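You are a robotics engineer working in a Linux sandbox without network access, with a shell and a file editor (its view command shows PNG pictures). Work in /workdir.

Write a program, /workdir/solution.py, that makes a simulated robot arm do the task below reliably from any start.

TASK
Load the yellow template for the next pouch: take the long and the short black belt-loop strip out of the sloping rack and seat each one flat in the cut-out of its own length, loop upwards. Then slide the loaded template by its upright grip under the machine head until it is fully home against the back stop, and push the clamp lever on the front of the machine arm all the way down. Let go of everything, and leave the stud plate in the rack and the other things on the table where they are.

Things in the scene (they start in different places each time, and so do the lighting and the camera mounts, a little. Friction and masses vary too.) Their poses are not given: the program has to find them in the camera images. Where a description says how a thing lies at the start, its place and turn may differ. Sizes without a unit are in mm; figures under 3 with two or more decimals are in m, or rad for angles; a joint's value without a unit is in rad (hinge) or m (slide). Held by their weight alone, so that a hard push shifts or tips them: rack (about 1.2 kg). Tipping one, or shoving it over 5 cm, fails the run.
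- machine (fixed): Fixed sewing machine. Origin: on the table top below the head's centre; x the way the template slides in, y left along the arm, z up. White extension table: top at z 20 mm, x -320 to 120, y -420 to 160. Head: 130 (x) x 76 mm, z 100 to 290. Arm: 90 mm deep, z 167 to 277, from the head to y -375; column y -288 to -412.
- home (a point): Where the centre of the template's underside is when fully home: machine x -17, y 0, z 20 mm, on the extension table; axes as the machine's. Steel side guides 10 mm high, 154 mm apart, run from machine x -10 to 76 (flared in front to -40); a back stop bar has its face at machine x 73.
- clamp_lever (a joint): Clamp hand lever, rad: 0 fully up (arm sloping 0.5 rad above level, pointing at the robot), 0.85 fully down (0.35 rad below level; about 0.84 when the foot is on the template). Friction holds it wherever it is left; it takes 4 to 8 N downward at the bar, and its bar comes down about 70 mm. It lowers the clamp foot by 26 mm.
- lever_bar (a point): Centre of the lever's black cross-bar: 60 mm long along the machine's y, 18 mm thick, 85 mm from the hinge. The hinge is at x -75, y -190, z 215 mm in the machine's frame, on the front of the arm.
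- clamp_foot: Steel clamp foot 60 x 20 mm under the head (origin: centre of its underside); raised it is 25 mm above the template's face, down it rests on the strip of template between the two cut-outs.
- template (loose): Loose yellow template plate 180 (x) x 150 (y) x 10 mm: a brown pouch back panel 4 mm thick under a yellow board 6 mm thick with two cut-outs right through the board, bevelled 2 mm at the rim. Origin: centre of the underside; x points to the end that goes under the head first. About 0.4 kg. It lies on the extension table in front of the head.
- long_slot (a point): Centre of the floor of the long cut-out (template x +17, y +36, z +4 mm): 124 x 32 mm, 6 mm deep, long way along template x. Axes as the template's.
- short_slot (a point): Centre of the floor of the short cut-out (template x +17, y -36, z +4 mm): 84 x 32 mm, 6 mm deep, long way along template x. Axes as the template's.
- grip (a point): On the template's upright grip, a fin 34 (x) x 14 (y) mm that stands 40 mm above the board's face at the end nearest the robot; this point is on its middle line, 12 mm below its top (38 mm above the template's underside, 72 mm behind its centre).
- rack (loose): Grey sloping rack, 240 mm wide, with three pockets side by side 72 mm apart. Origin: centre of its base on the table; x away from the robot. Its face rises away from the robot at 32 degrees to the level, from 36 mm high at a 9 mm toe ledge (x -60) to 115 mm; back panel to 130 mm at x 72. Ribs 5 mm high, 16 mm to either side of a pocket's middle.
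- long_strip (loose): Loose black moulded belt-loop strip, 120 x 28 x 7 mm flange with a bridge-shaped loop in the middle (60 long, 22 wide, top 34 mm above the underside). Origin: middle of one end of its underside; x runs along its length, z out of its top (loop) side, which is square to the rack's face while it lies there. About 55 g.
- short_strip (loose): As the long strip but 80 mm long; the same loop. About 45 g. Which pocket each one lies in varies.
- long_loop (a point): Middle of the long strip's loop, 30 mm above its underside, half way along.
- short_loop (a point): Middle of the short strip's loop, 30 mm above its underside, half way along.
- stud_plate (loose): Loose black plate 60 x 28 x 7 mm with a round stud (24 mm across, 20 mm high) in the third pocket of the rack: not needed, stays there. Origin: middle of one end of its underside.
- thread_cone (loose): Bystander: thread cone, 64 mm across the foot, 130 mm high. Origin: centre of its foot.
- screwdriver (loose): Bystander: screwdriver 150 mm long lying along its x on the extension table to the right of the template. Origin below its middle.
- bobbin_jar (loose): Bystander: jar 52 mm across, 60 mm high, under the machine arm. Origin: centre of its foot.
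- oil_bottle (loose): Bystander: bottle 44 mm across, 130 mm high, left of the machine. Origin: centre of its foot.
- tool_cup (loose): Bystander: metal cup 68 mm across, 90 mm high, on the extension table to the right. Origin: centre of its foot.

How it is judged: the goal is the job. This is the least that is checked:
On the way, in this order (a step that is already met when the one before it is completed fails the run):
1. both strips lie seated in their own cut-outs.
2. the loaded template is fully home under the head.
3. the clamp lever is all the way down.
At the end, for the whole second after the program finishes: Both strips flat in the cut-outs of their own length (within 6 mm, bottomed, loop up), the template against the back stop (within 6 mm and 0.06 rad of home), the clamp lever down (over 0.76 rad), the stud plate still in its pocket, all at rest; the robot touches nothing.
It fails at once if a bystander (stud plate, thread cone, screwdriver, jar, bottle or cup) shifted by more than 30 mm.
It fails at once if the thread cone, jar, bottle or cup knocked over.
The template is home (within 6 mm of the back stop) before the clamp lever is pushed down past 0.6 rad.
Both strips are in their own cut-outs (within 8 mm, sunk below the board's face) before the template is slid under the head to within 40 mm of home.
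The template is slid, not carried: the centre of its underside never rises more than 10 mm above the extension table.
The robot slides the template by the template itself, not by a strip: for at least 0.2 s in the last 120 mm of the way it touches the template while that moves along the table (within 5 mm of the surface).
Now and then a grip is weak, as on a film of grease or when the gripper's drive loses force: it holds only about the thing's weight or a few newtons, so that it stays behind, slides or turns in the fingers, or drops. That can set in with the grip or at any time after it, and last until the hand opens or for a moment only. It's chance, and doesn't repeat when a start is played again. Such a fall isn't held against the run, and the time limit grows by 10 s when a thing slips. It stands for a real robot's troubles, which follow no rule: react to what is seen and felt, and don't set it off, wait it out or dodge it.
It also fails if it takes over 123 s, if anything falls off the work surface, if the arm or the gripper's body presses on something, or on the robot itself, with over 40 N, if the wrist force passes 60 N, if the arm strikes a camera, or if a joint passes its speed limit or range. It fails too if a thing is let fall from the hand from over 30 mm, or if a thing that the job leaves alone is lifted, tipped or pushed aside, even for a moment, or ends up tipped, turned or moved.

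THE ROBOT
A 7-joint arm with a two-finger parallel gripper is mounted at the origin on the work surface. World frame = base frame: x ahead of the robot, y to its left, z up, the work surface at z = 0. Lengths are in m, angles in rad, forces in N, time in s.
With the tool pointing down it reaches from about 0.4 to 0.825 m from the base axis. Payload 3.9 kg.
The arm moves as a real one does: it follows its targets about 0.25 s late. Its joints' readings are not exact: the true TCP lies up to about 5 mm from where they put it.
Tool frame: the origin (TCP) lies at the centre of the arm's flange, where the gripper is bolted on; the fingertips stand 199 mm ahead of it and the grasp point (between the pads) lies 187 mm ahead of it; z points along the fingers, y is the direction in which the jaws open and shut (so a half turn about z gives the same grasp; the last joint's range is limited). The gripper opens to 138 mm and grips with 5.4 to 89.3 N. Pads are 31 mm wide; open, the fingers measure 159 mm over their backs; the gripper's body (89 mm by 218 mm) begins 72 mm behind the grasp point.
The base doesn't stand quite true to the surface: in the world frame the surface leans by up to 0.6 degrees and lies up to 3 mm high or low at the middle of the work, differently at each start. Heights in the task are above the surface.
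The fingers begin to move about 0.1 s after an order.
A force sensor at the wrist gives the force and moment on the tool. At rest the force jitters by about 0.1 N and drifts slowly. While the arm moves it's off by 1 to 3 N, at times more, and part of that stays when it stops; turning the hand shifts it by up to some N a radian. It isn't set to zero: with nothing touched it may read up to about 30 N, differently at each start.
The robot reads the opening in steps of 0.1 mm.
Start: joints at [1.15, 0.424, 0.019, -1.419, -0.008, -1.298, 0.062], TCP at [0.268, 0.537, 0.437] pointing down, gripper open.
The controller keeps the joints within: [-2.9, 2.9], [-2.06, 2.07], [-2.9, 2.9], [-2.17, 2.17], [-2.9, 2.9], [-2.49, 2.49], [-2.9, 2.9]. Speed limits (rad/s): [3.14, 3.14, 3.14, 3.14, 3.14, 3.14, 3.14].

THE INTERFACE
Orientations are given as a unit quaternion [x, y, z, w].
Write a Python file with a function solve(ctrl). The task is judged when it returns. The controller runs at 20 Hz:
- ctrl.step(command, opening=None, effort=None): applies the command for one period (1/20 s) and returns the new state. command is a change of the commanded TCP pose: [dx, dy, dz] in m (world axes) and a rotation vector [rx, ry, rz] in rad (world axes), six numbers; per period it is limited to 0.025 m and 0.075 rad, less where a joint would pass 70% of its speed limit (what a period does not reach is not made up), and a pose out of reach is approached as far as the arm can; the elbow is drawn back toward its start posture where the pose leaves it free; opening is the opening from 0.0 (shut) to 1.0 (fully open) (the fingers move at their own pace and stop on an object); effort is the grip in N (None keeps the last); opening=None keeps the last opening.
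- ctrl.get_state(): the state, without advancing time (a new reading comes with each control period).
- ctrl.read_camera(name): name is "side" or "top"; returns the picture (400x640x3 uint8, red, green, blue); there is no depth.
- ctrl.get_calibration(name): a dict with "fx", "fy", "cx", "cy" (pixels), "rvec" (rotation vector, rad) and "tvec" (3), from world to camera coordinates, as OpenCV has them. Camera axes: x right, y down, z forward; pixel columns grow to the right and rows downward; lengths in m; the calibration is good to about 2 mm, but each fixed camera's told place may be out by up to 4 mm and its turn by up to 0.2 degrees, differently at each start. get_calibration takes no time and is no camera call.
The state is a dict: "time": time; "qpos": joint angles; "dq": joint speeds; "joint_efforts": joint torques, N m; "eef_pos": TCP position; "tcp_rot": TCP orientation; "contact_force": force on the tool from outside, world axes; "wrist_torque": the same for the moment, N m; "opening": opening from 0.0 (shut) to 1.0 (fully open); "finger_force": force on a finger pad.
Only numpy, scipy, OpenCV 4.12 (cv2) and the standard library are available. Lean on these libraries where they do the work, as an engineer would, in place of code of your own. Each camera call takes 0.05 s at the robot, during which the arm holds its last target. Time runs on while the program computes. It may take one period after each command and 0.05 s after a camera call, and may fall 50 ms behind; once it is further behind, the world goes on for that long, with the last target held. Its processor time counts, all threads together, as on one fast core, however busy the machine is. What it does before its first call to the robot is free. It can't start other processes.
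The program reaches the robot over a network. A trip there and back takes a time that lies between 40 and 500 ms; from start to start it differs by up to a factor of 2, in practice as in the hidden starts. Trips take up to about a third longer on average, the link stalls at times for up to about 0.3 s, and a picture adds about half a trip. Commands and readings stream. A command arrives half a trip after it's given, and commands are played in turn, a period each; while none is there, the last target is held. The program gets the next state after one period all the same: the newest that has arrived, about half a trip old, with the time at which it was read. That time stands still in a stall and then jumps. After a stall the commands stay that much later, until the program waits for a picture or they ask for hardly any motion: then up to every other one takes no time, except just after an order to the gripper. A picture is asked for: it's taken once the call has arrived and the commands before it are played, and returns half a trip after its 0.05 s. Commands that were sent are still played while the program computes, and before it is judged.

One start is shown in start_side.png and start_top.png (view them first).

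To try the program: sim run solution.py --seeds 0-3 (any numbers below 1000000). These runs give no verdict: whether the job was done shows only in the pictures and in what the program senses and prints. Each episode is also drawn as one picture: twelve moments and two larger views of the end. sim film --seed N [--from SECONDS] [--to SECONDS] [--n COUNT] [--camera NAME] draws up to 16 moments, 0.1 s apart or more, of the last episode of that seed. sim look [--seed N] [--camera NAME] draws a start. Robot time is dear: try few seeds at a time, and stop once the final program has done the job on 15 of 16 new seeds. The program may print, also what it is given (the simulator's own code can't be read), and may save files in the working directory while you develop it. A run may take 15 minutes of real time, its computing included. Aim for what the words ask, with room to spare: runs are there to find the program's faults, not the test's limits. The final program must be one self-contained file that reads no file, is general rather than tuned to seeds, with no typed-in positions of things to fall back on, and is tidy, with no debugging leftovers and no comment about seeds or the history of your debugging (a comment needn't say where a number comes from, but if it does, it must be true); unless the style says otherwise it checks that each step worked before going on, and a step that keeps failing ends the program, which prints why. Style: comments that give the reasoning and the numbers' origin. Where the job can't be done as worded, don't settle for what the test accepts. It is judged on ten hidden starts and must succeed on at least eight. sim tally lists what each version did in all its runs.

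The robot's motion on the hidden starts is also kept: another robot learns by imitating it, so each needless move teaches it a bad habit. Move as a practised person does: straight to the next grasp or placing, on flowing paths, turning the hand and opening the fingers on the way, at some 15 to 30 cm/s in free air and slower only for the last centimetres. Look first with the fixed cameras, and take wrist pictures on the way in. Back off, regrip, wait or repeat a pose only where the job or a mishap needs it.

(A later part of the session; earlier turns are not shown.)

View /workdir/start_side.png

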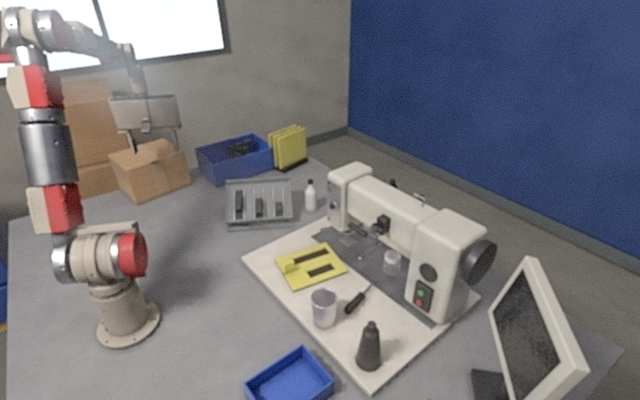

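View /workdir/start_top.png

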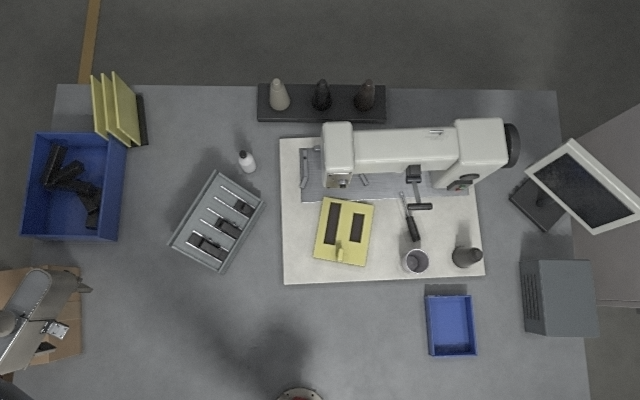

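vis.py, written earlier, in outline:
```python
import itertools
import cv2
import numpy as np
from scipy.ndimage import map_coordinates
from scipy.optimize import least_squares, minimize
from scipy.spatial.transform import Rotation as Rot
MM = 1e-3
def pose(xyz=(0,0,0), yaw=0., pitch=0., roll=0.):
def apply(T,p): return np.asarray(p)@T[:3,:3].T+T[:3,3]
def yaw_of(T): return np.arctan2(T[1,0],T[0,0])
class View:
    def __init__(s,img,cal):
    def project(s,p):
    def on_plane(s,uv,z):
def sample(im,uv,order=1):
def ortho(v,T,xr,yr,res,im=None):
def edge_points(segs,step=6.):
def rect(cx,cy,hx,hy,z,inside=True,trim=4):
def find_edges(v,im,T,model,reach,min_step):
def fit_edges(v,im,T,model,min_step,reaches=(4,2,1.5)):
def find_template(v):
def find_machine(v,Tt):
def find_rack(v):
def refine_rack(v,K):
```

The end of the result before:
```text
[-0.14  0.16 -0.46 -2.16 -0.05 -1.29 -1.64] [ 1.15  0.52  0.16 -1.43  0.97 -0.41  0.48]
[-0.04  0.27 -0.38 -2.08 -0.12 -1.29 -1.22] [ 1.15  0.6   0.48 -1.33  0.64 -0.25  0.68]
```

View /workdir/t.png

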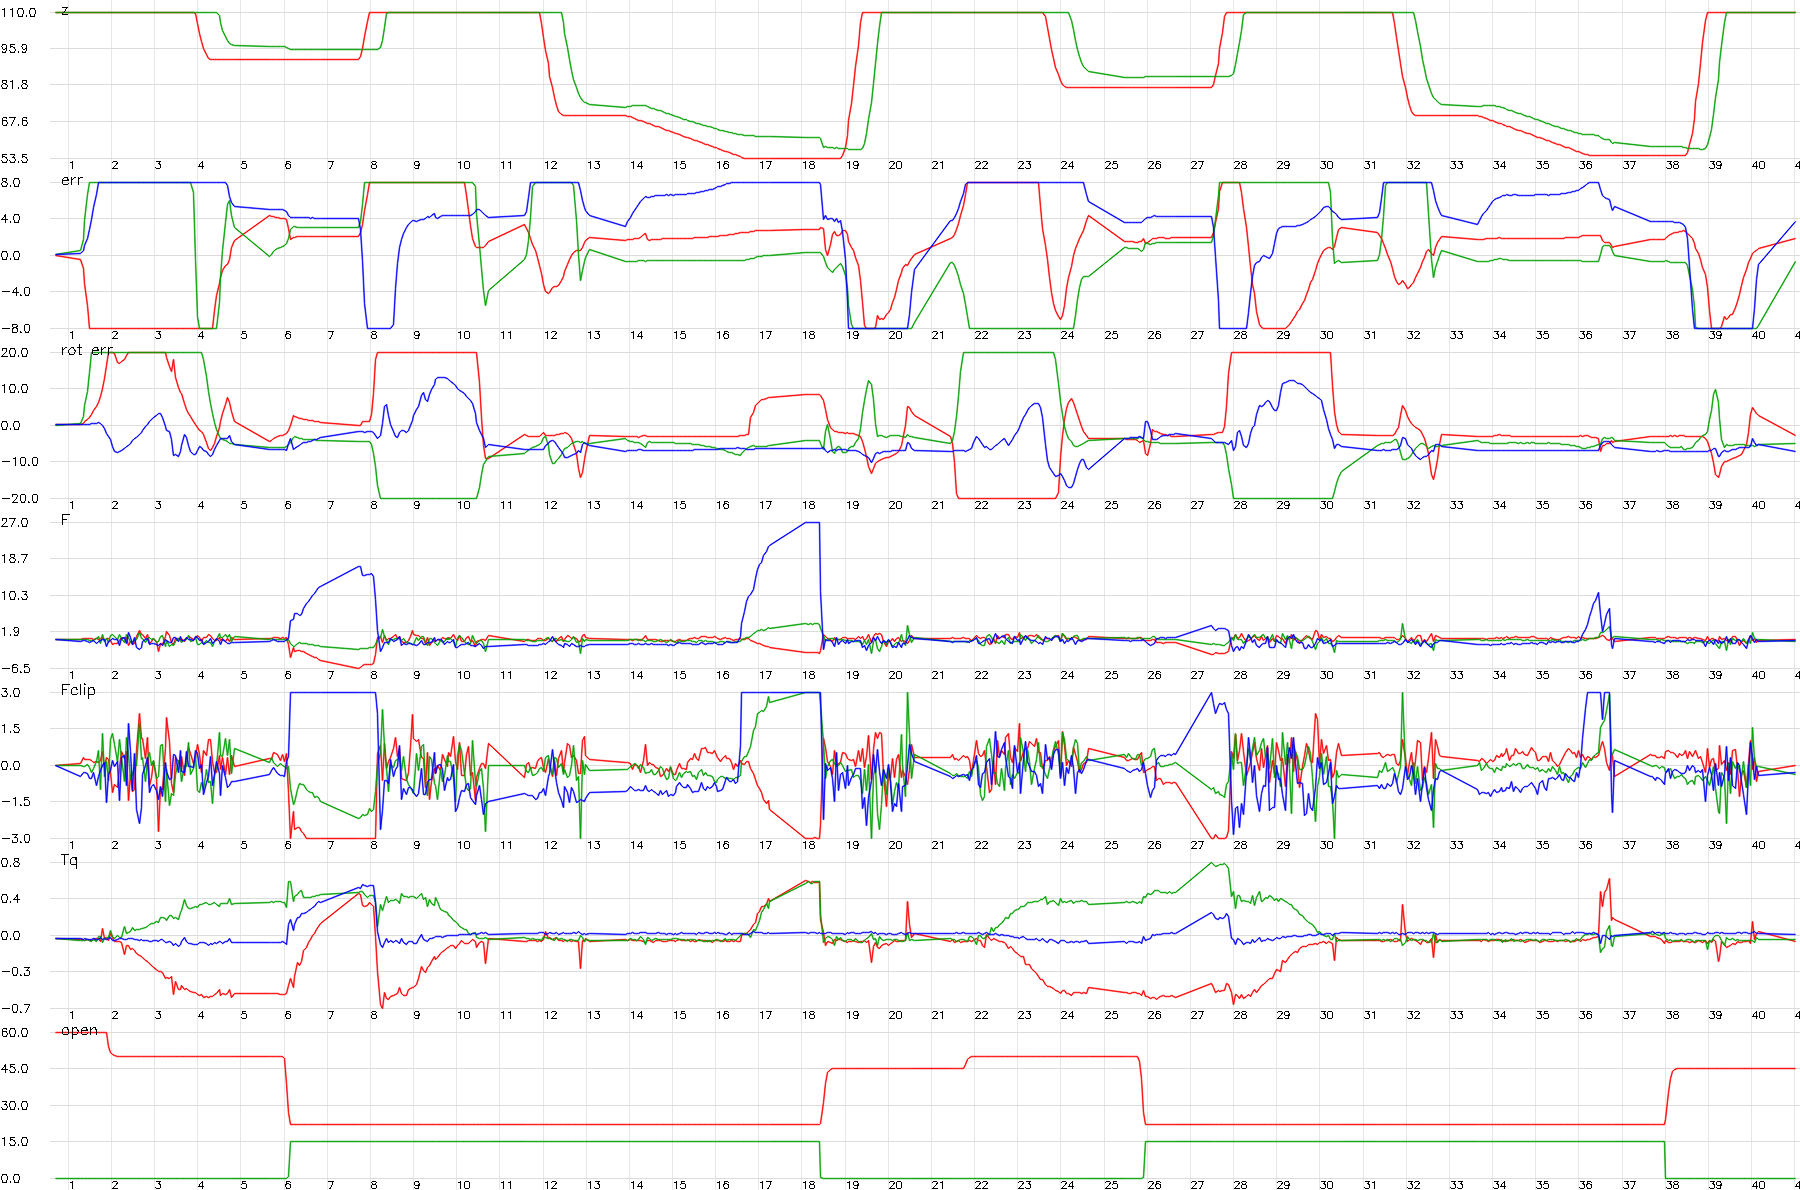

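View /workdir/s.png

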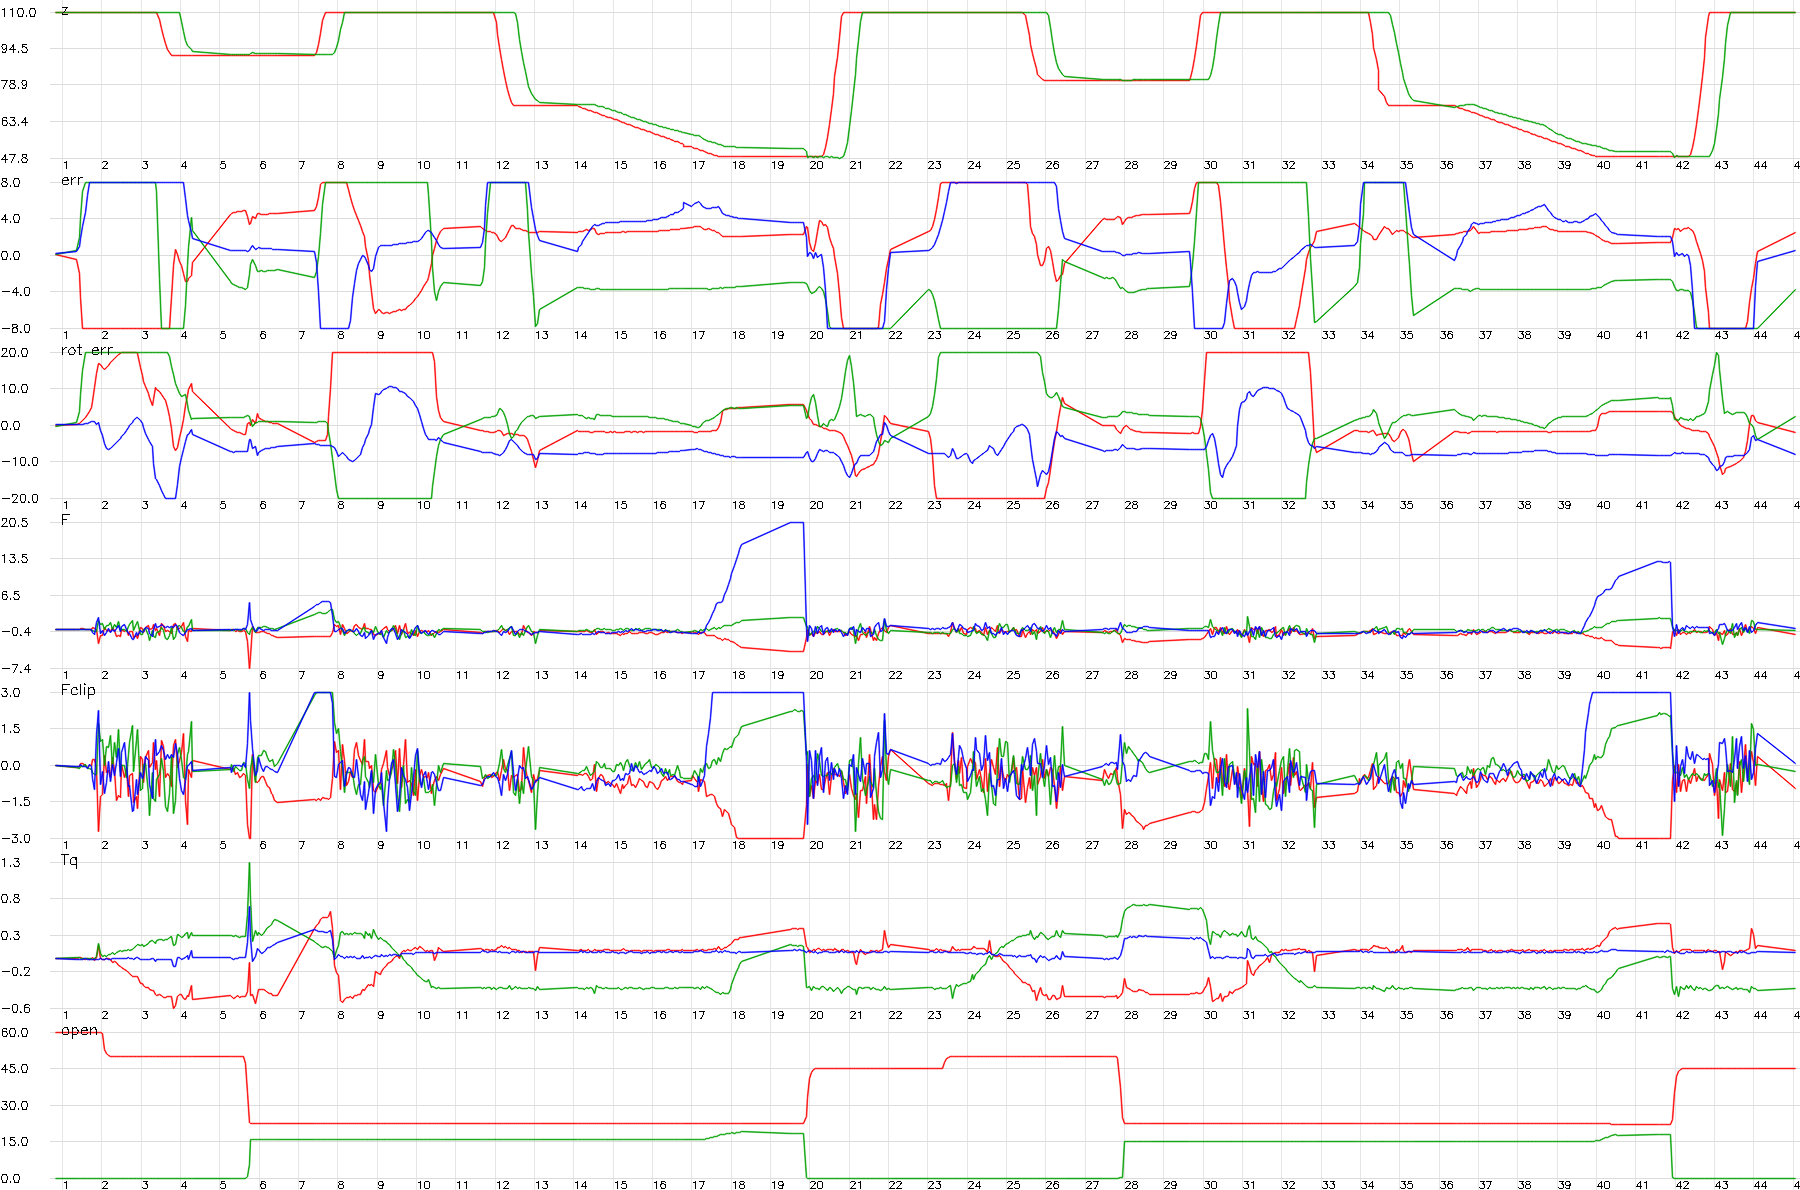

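```bash
cd /workdir; cat > v6.py <<'E'
from vis import *
import pickle,glob
rows=[];aft=[]
for n,f in enumerate(sorted(glob.glob('data/e1_*'))):
    d=pickle.load(open(f,'rb'))
    for cam in ('top','side'):
      for L in (120,80):
        r=[]
        for t in ('pre','high','hover','after'):
            p=d['pics'][t+str(L)]; v=View(*p[cam]); h=p['hand']; H=pose(h[:3],*h[3:])@pose((0,0,.180))
            im=ortho(v,H,(-.06,.06),(-.14,.14),.0006)[:200,:466].copy()
            for x in (-30,30):
                for y in (-109,-79,0,79,109): cv2.circle(im,(int((140-y)/.6),int((60-x)/.6)),1,(255,0,0),-1)
            r.append(im)
        rows.append(np.hstack(r))
    for t in ('start','after120','after80'): aft.append(ortho(View(*d['pics'][t]['top']),d['T']@pose((0,0,.01)),(-.11,.11),(-.1,.1),.0004))
    print(d['log'][0][0])
    for l in d['log'][:14:2]: print(l[2]['time'],l[2]['eef_pos'])
cv2.imwrite('t.png',np.vstack(rows)[...,::-1]*1.2); cv2.imwrite('s.png',np.vstack([np.hstack(aft[:3]),np.hstack(aft[3:])])[...,::-1]*1.3)
E
python3 v6.py 2>&1 | grep -v WARN
```

View /workdir/t.png

View /workdir/s.png

```text
[0.26518191 0.53580531 0.24646776 1.11110849 0.00485889 0.00696402]
0.6917 [0.26665158 0.53607592 0.43352468]
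1.3417 [0.2666962  0.53604559 0.43352262]
1.4417 [0.26666207 0.53606619 0.43352436]
1.5417 [0.26667481 0.53605959 0.43351489]
1.6417 [0.26668849 0.53601779 0.4335595 ]
1.7417 [0.26687663 0.53555783 0.4349936 ]
1.8333 [0.26810033 0.5330558  0.43601659]
[ 0.2633434   0.54043471  0.24965869  1.10988325 -0.00247641  0.00789918]
0.8083 [0.26448417 0.53940459 0.43679197]
1.425 [0.26448285 0.53940627 0.43679627]
1.5167 [0.26448422 0.53940521 0.43679139]
1.625 [0.26448079 0.53940553 0.43677981]
1.725 [0.26448784 0.53940301 0.43678407]
1.825 [0.26462703 0.53912736 0.43766524]
1.9167 [0.26611884 0.5377988  0.43899366]
```

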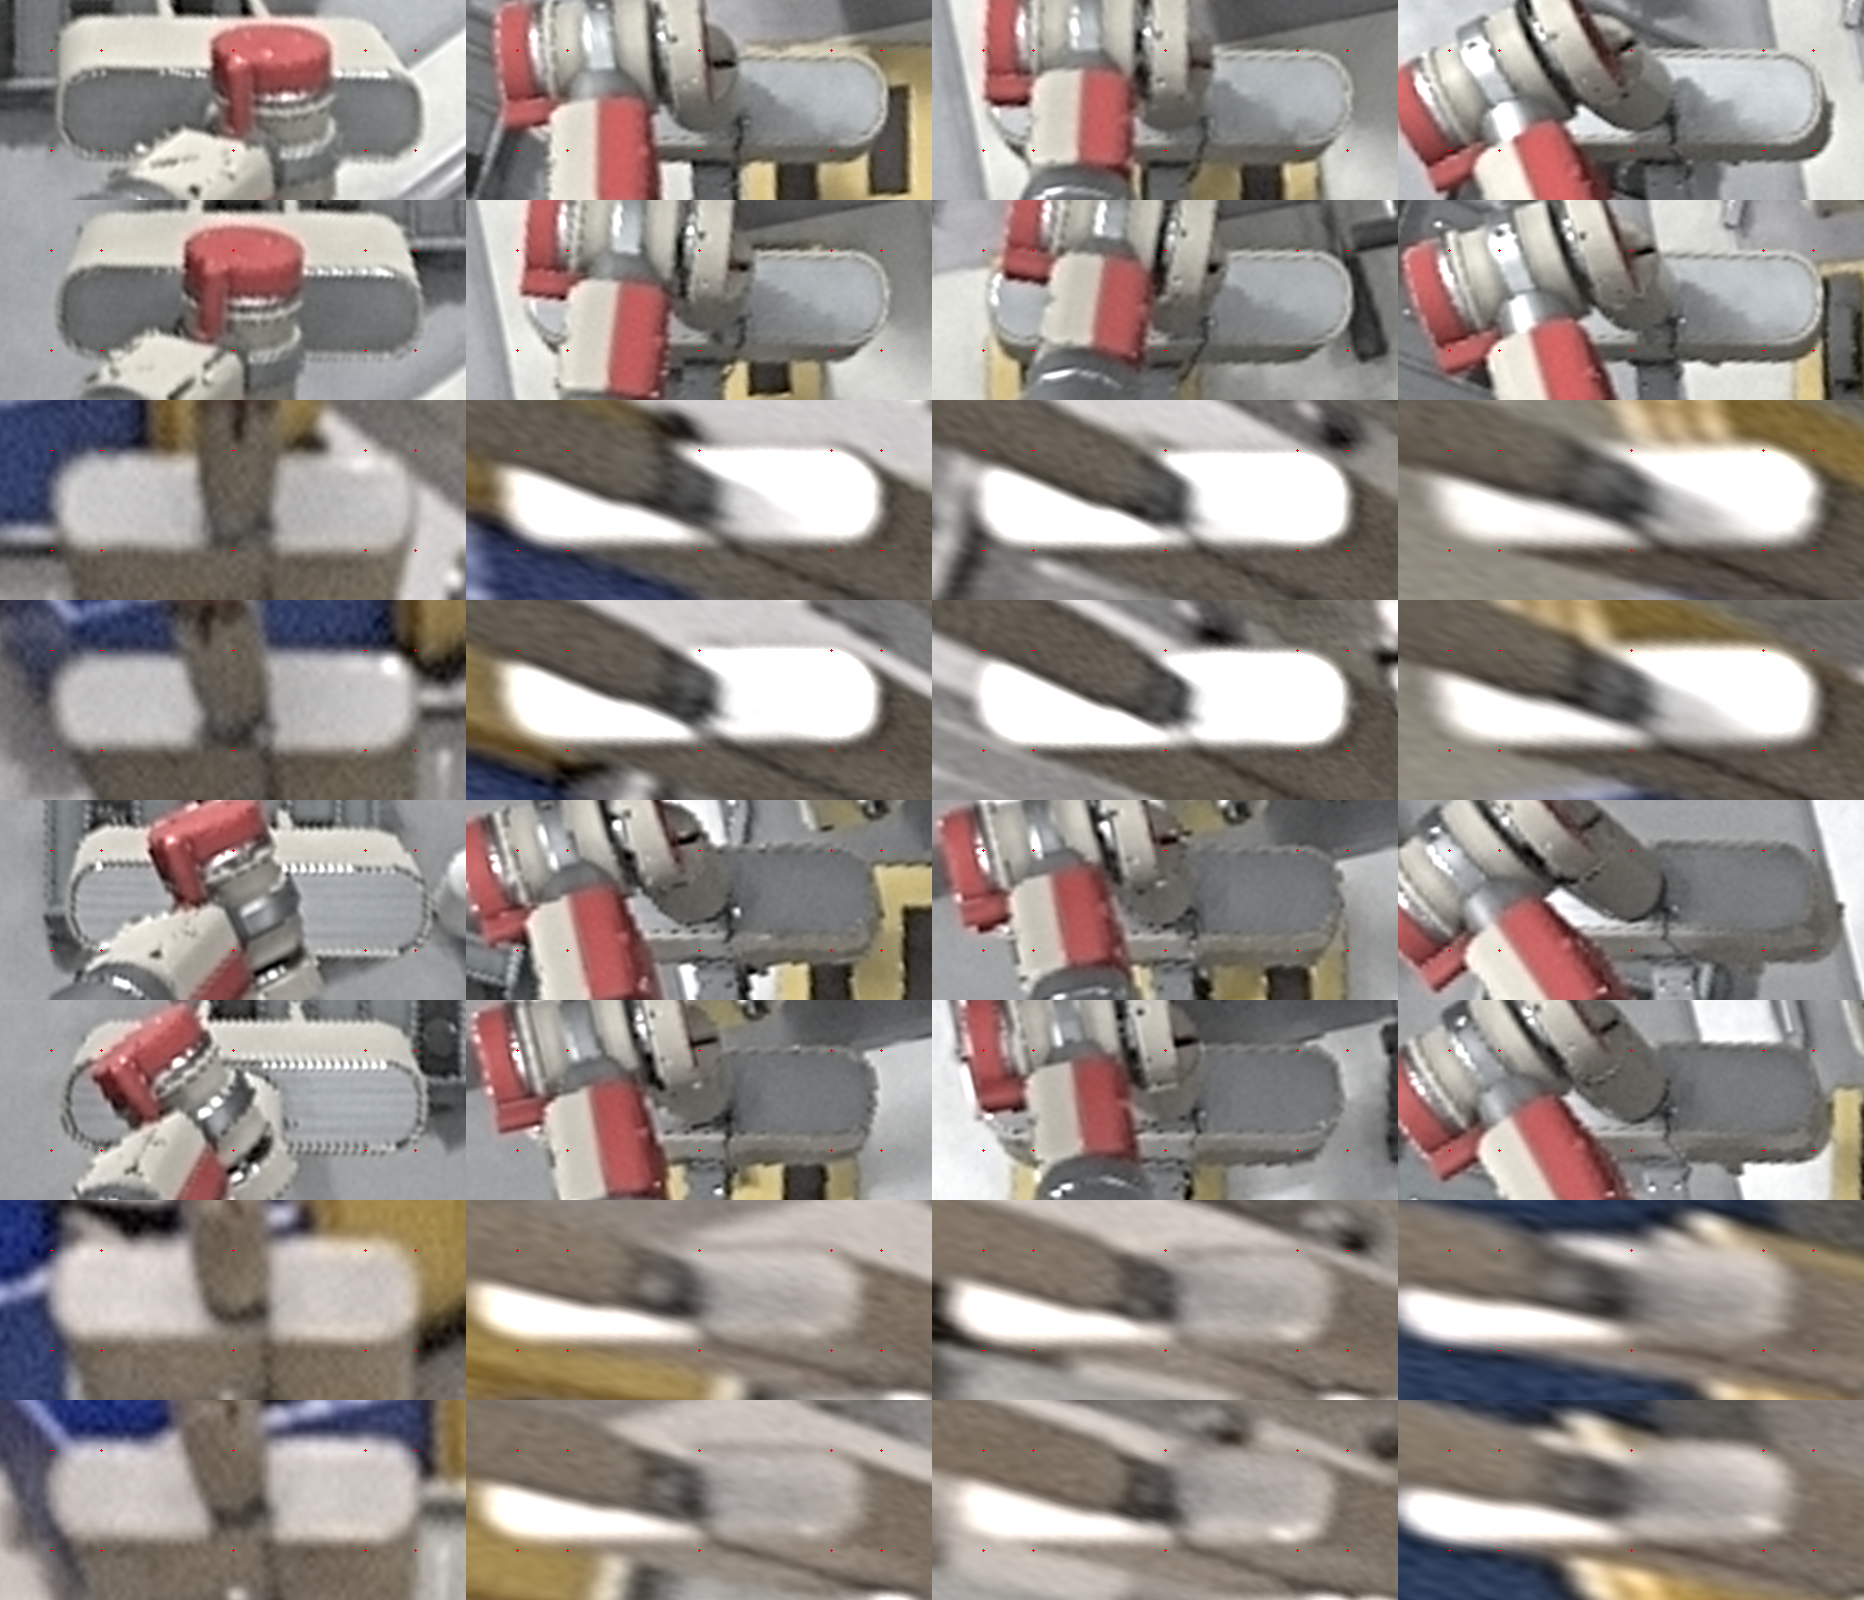

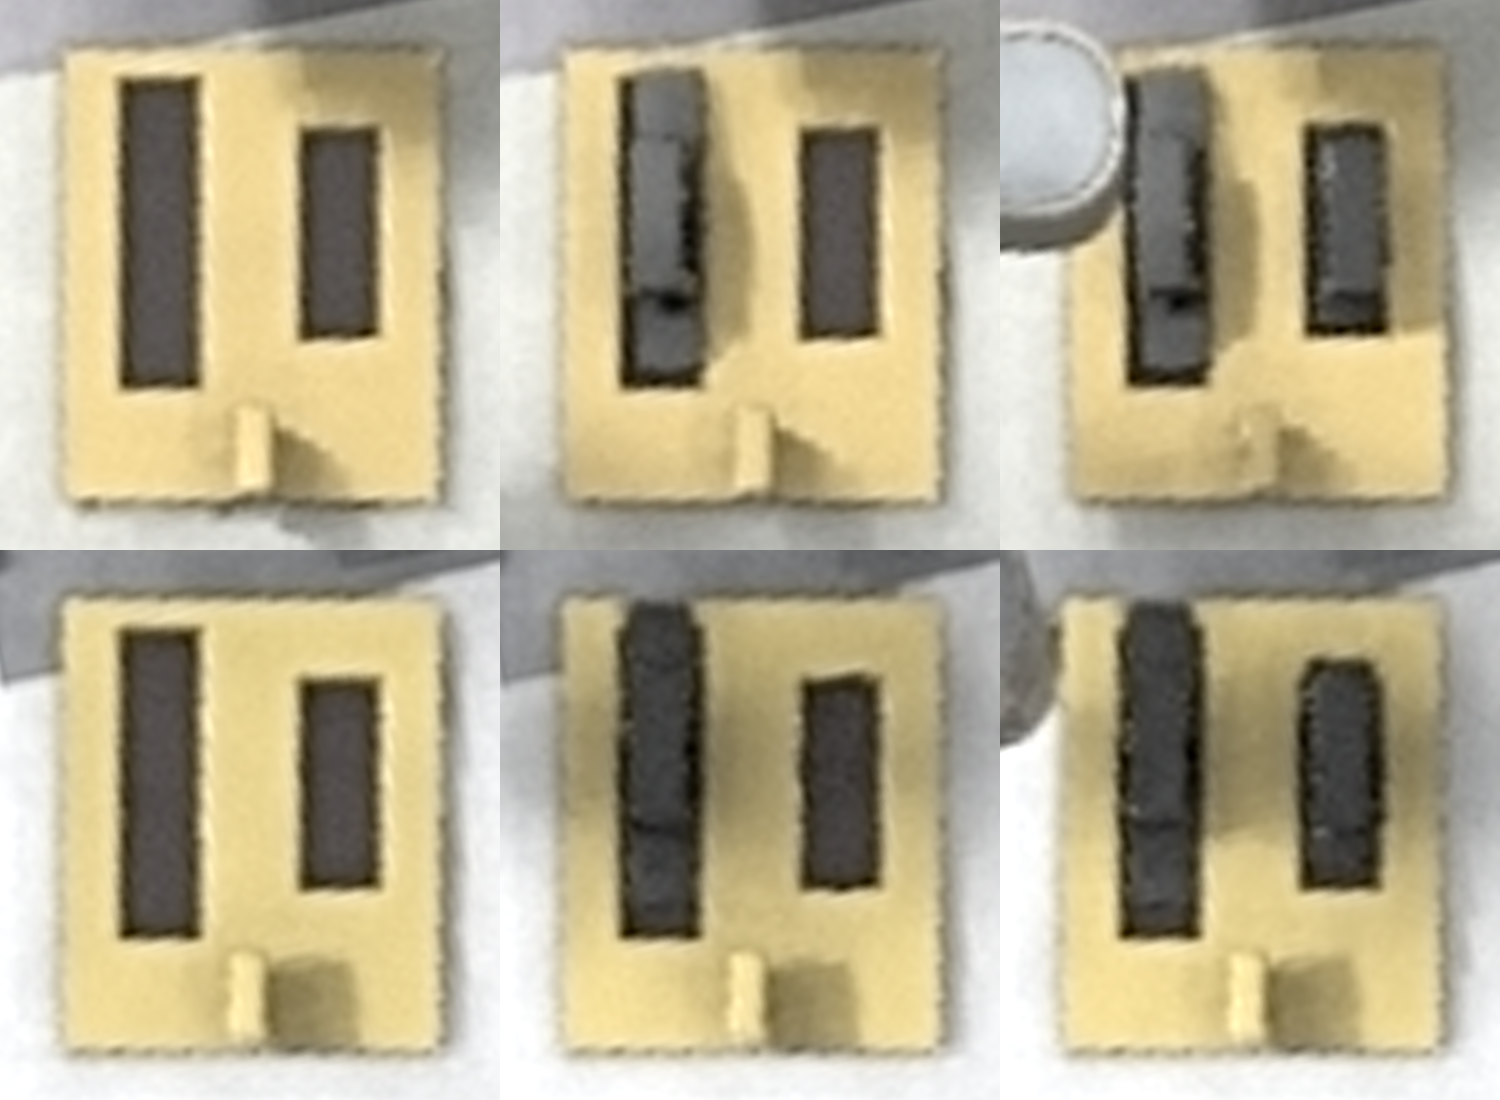

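```bash
cd /workdir; cat > v6.py <<'E'
from vis import *
import pickle,glob
rows=[];aft=[]
for n,f in enumerate(sorted(glob.glob('data/e1_*'))):
    d=pickle.load(open(f,'rb'))
    for cam in ('top','side'):
      for L in (120,80):
        r=[]
        for t in ('pre','high','hover','after'):
            p=d['pics'][t+str(L)]; v=View(*p[cam]); h=p['hand']; H=pose(h[:3],*h[3:])@pose((0,0,.172))
            ch=(v.rgb[...,2]-v.rgb[...,0])/(cv2.GaussianBlur(v.grey,(0,0),1)+10)*700+150
            im=ortho(v,H,(-.06,.06),(-.14,.14),.0006,np.dstack([ch]*3))[:200,:466].copy()
            for x in (-25,25):
                for y in (-105,-79,0,79,105): cv2.circle(im,(int((140-y)/.6),int((60-x)/.6)),1,(255,0,0),-1)
            r.append(im)
        rows.append(np.hstack(r))
cv2.imwrite('t.png',np.vstack(rows)[...,::-1])
E
python3 v6.py 2>&1 | grep -v WARN
```

View /workdir/t.png

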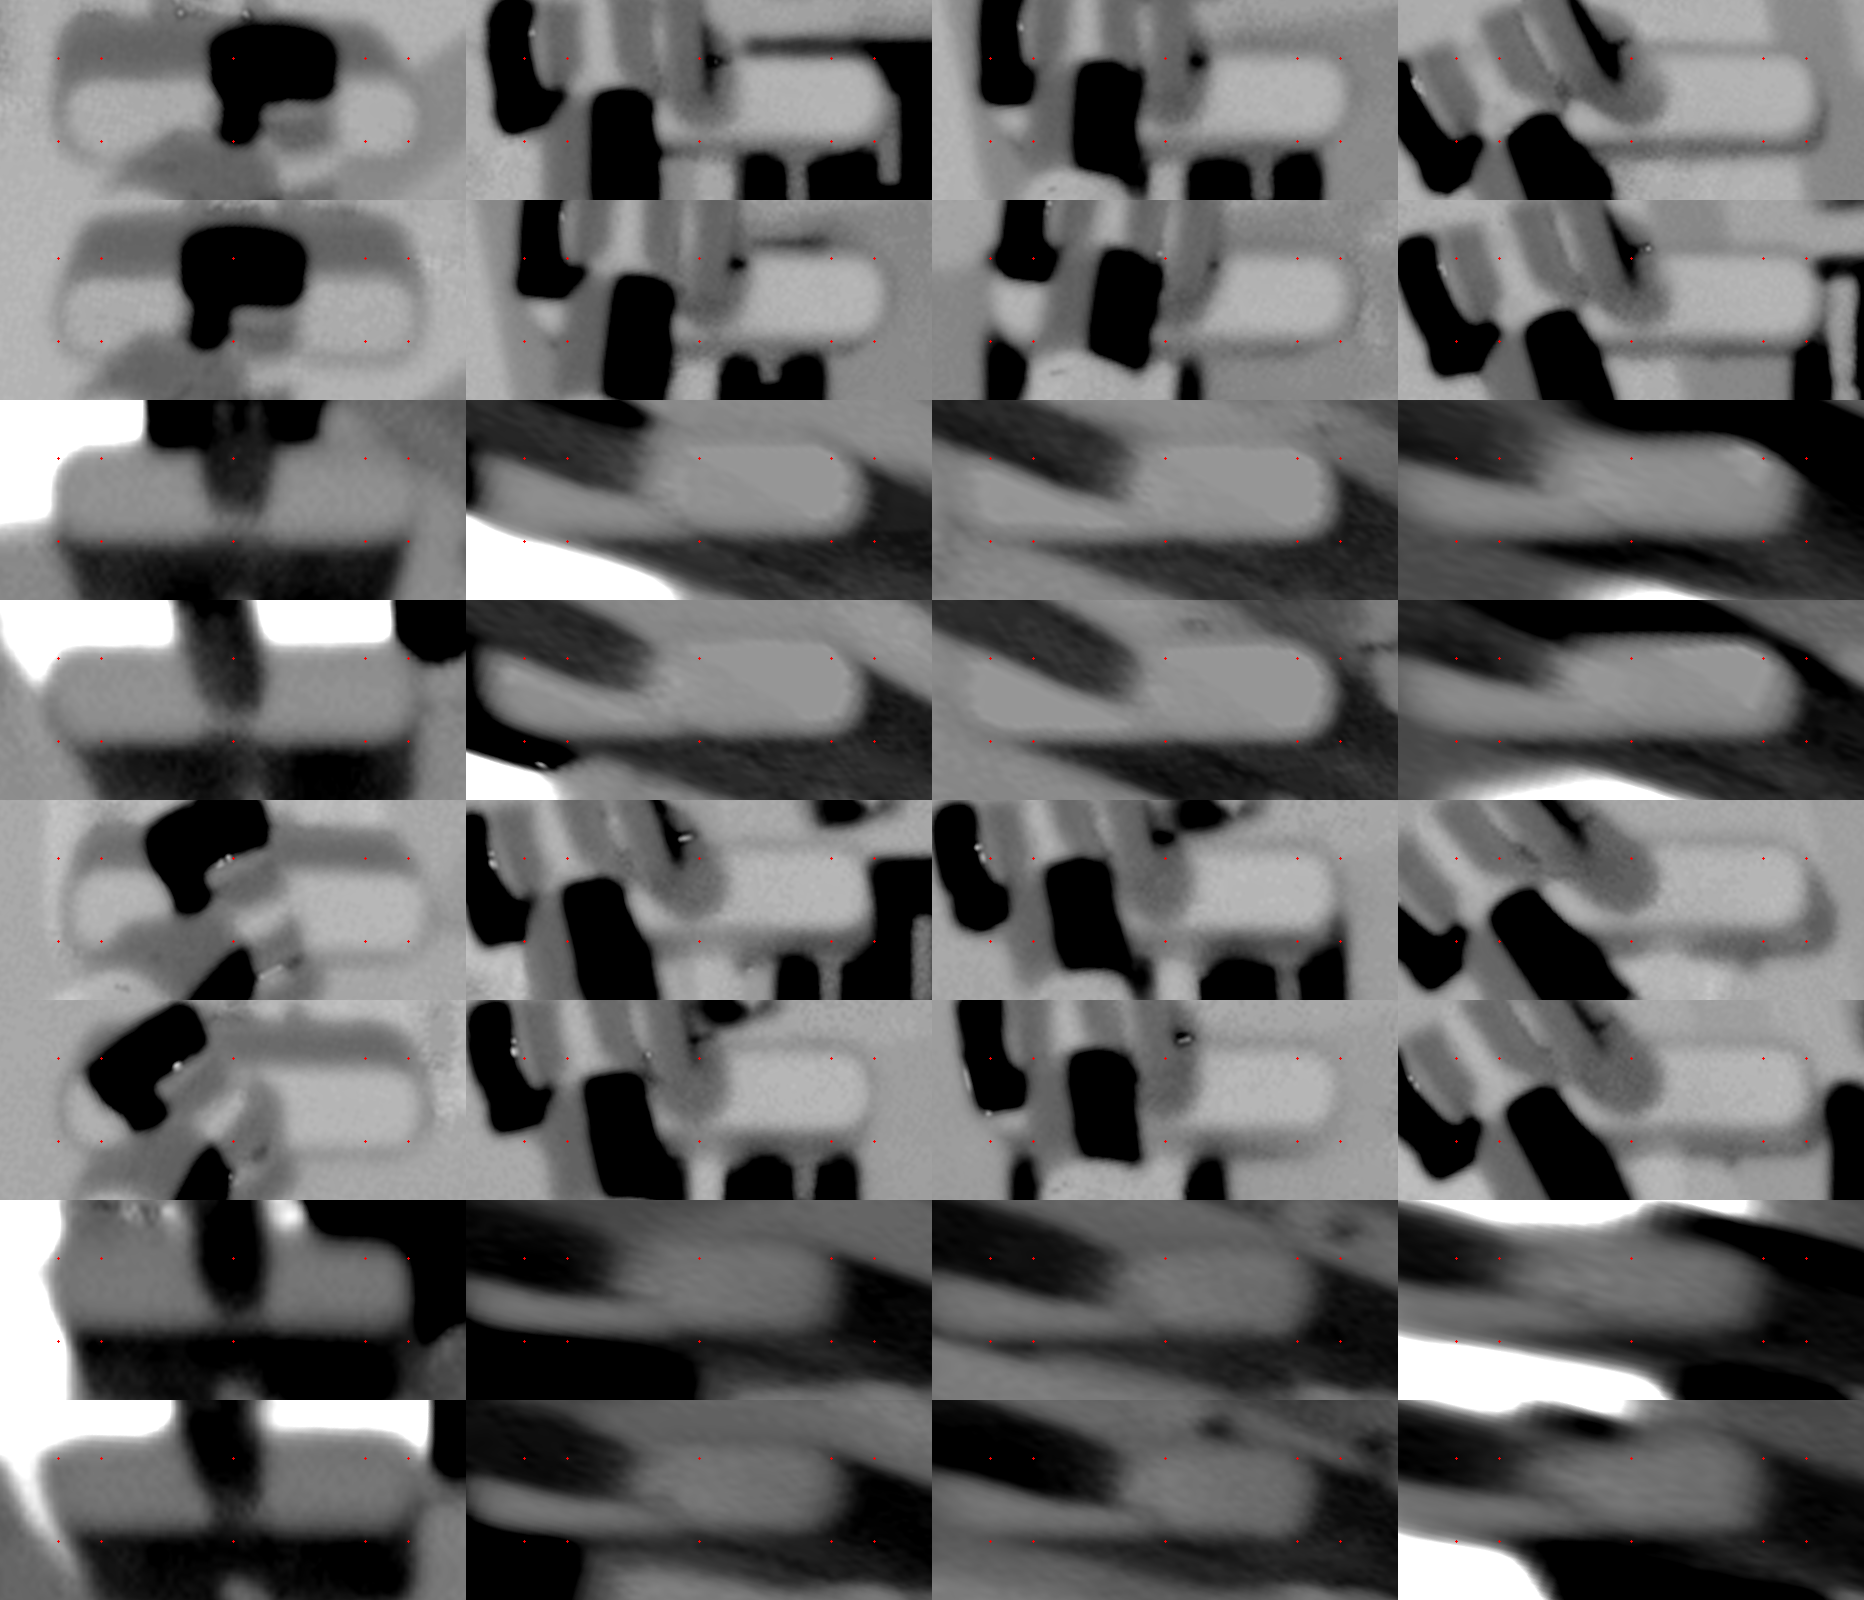

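```bash
cd /workdir; mkdir -p looks; for s in $(seq 10 39); do p=$(sim look --seed $s --camera top | awk '{print $2}'); cp $p looks/$s.png; done; sim tally; cat > v7.py <<'E'
from vis import *
import pickle,glob
cal=pickle.load(open(sorted(glob.glob('data/g_*'))[0],'rb'))['top_cal']
ims=[]
for s in range(10,40):
    im=cv2.imread('looks/%d.png'%s)[...,::-1]; v=View(im,cal); ims.append(im[90:310,120:500,::-1])
    T,q=find_template(v)
    if T is None: print(s,'none');continue
    M,qm=find_machine(v,T); K,qk=find_rack(v); K,qq,p,sc,_=refine_rack(v,K); X=np.linalg.inv(M)@T; Y=np.linalg.inv(M)@K
    print(s,(T[:2,3]*1e3).round(),'inM',(X[:2,3]*1e3).round(),round(yaw_of(X),2),'K',(K[:2,3]*1e3).round(),round(yaw_of(K),2),(Y[:2,3]*1e3).round(),np.round([q,qm,qk,qq],2),list(p),sc.round(2))
cv2.imwrite('t.png',np.vstack([np.hstack(ims[i:i+5]) for i in range(0,30,5)]))
E
python3 v7.py
```

View /workdir/t.png

```text
version 1, grab.py: 4 runs, on seeds 0-3; peak wrist force 1 N, highest fall 0 mm, largest shift of a thing to be left alone 0 mm
version 2, x.py: 2 runs, on seeds 2-3; peak wrist force 28 N, highest fall 0 mm, largest shift of a thing to be left alone 5 mm
The program as it stands hasn't run.
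10 [563. -72.] inM [-169.  -21.] 0.19 K [457. 336.] 1.13 [-298.  381.] [0.98 0.79 0.45 0.81] [80, 60, 120] [0.65 1.48]
11 [471. -37.] inM [-183.   28.] -0.21 K [501. -69.] -0.02 [-149.   -1.] [0.97 0.79 0.4  0.14] [120, 80, 60] [0.66 0.75]
12 [519. -93.] inM [-175.  -16.] -0.21 K [507. 337.] 1.28 [-166.  415.] [0.97 0.89 0.44 0.98] [120, 60, 80] [0.88 1.46]
13 [534.   8.] inM [-185.   27.] -0.28 K [495. 391.] 1.33 [-225.  409.] [0.97 0.86 0.43 0.87] [80, 120, 60] [0.59 1.27]
14 none
15 none
16 [476. -47.] inM [-165.  -27.] 0.2 K [ 614. -322.] -0.29 [  -1. -287.] [0.98 0.79 0.37 0.2 ] [80, 120, 60] [0.8  0.84]
17 [535. -97.] inM [-179.   -8.] 0.07 K [562. 371.] 1.19 [-159.  461.] [0.99 0.94 0.41 0.84] [120, 60, 80] [0.56 1.63]
18 [571. -33.] inM [-151.    6.] 0.04 K [465. 381.] 1.29 [-286.  411.] [0.97 0.86 0.53 0.94] [80, 60, 120] [0.69 1.81]
19 none
20 [ 477. -106.] inM [-173.  -25.] 0.27 K [490. -54.] 0.56 [-158.   27.] [1.   0.86 0.29 0.19] [80, 120, 60] [0.86 0.92]
21 none
22 [519. -70.] inM [-168.   28.] 0.2 K [497. 384.] 0.99 [-196.  481.] [0.94 0.8  0.58 0.76] [60, 80, 120] [0.95 2.  ]
23 none
24 [505. -87.] inM [-166.    4.] -0.23 K [444. 261.] 1.08 [-225.  352.] [1.   0.98 0.5  0.71] [60, 80, 120] [0.75 0.99]
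25 none
26 [489. -81.] inM [-158.    5.] -0.19 K [586. 331.] 1.04 [-47. 412.] [0.98 0.81 0.4  1.  ] [80, 60, 120] [0.64 1.58]
27 [575. -56.] inM [-153.   19.] -0.17 K [464. 286.] 0.81 [-273.  358.] [0.97 0.8  0.43 0.81] [120, 60, 80] [0.51 1.31]
28 none
29 [471. -76.] inM [-181.  -30.] -0.06 K [419. 346.] 1.16 [-283.  382.] [0.96 0.79 0.42 0.91] [60, 120, 80] [0.7  1.37]
30 [513. -21.] inM [-157.   22.] -0.22 K [601. 346.] 1.03 [-56. 386.] [1.   0.86 0.39 1.  ] [60, 80, 120] [0.48 1.02]
31 [ 543. -100.] inM [-163.  -25.] -0.18 K [541. 247.] 1.16 [-122.  320.] [0.97 0.79 0.55 0.91] [120, 60, 80] [0.81 1.92]
32 [521.  53.] inM [-161.   28.] 0.1 K [555. 338.] 1.21 [-122.  312.] [0.95 0.79 0.66 0.86] [80, 60, 120] [0.83 1.49]
33 [537. -85.] inM [-163.  -11.] 0.03 K [485. 267.] 0.95 [-229.  339.] [0.77 0.79 0.6  0.74] [80, 120, 60] [0.84 1.8 ]
34 none
35 [ 508. -104.] inM [-182.  -32.] 0.24 K [503. 302.] 0.93 [-155.  373.] [0.96 0.79 0.4  0.88] [60, 120, 80] [0.61 1.18]
36 none
37 [521. -68.] inM [-175.   -3.] -0.24 K [551. 379.] 1.08 [-107.  439.] [0.98 0.9  0.61 0.97] [60, 80, 120] [0.68 1.56]
38 none
39 none
```

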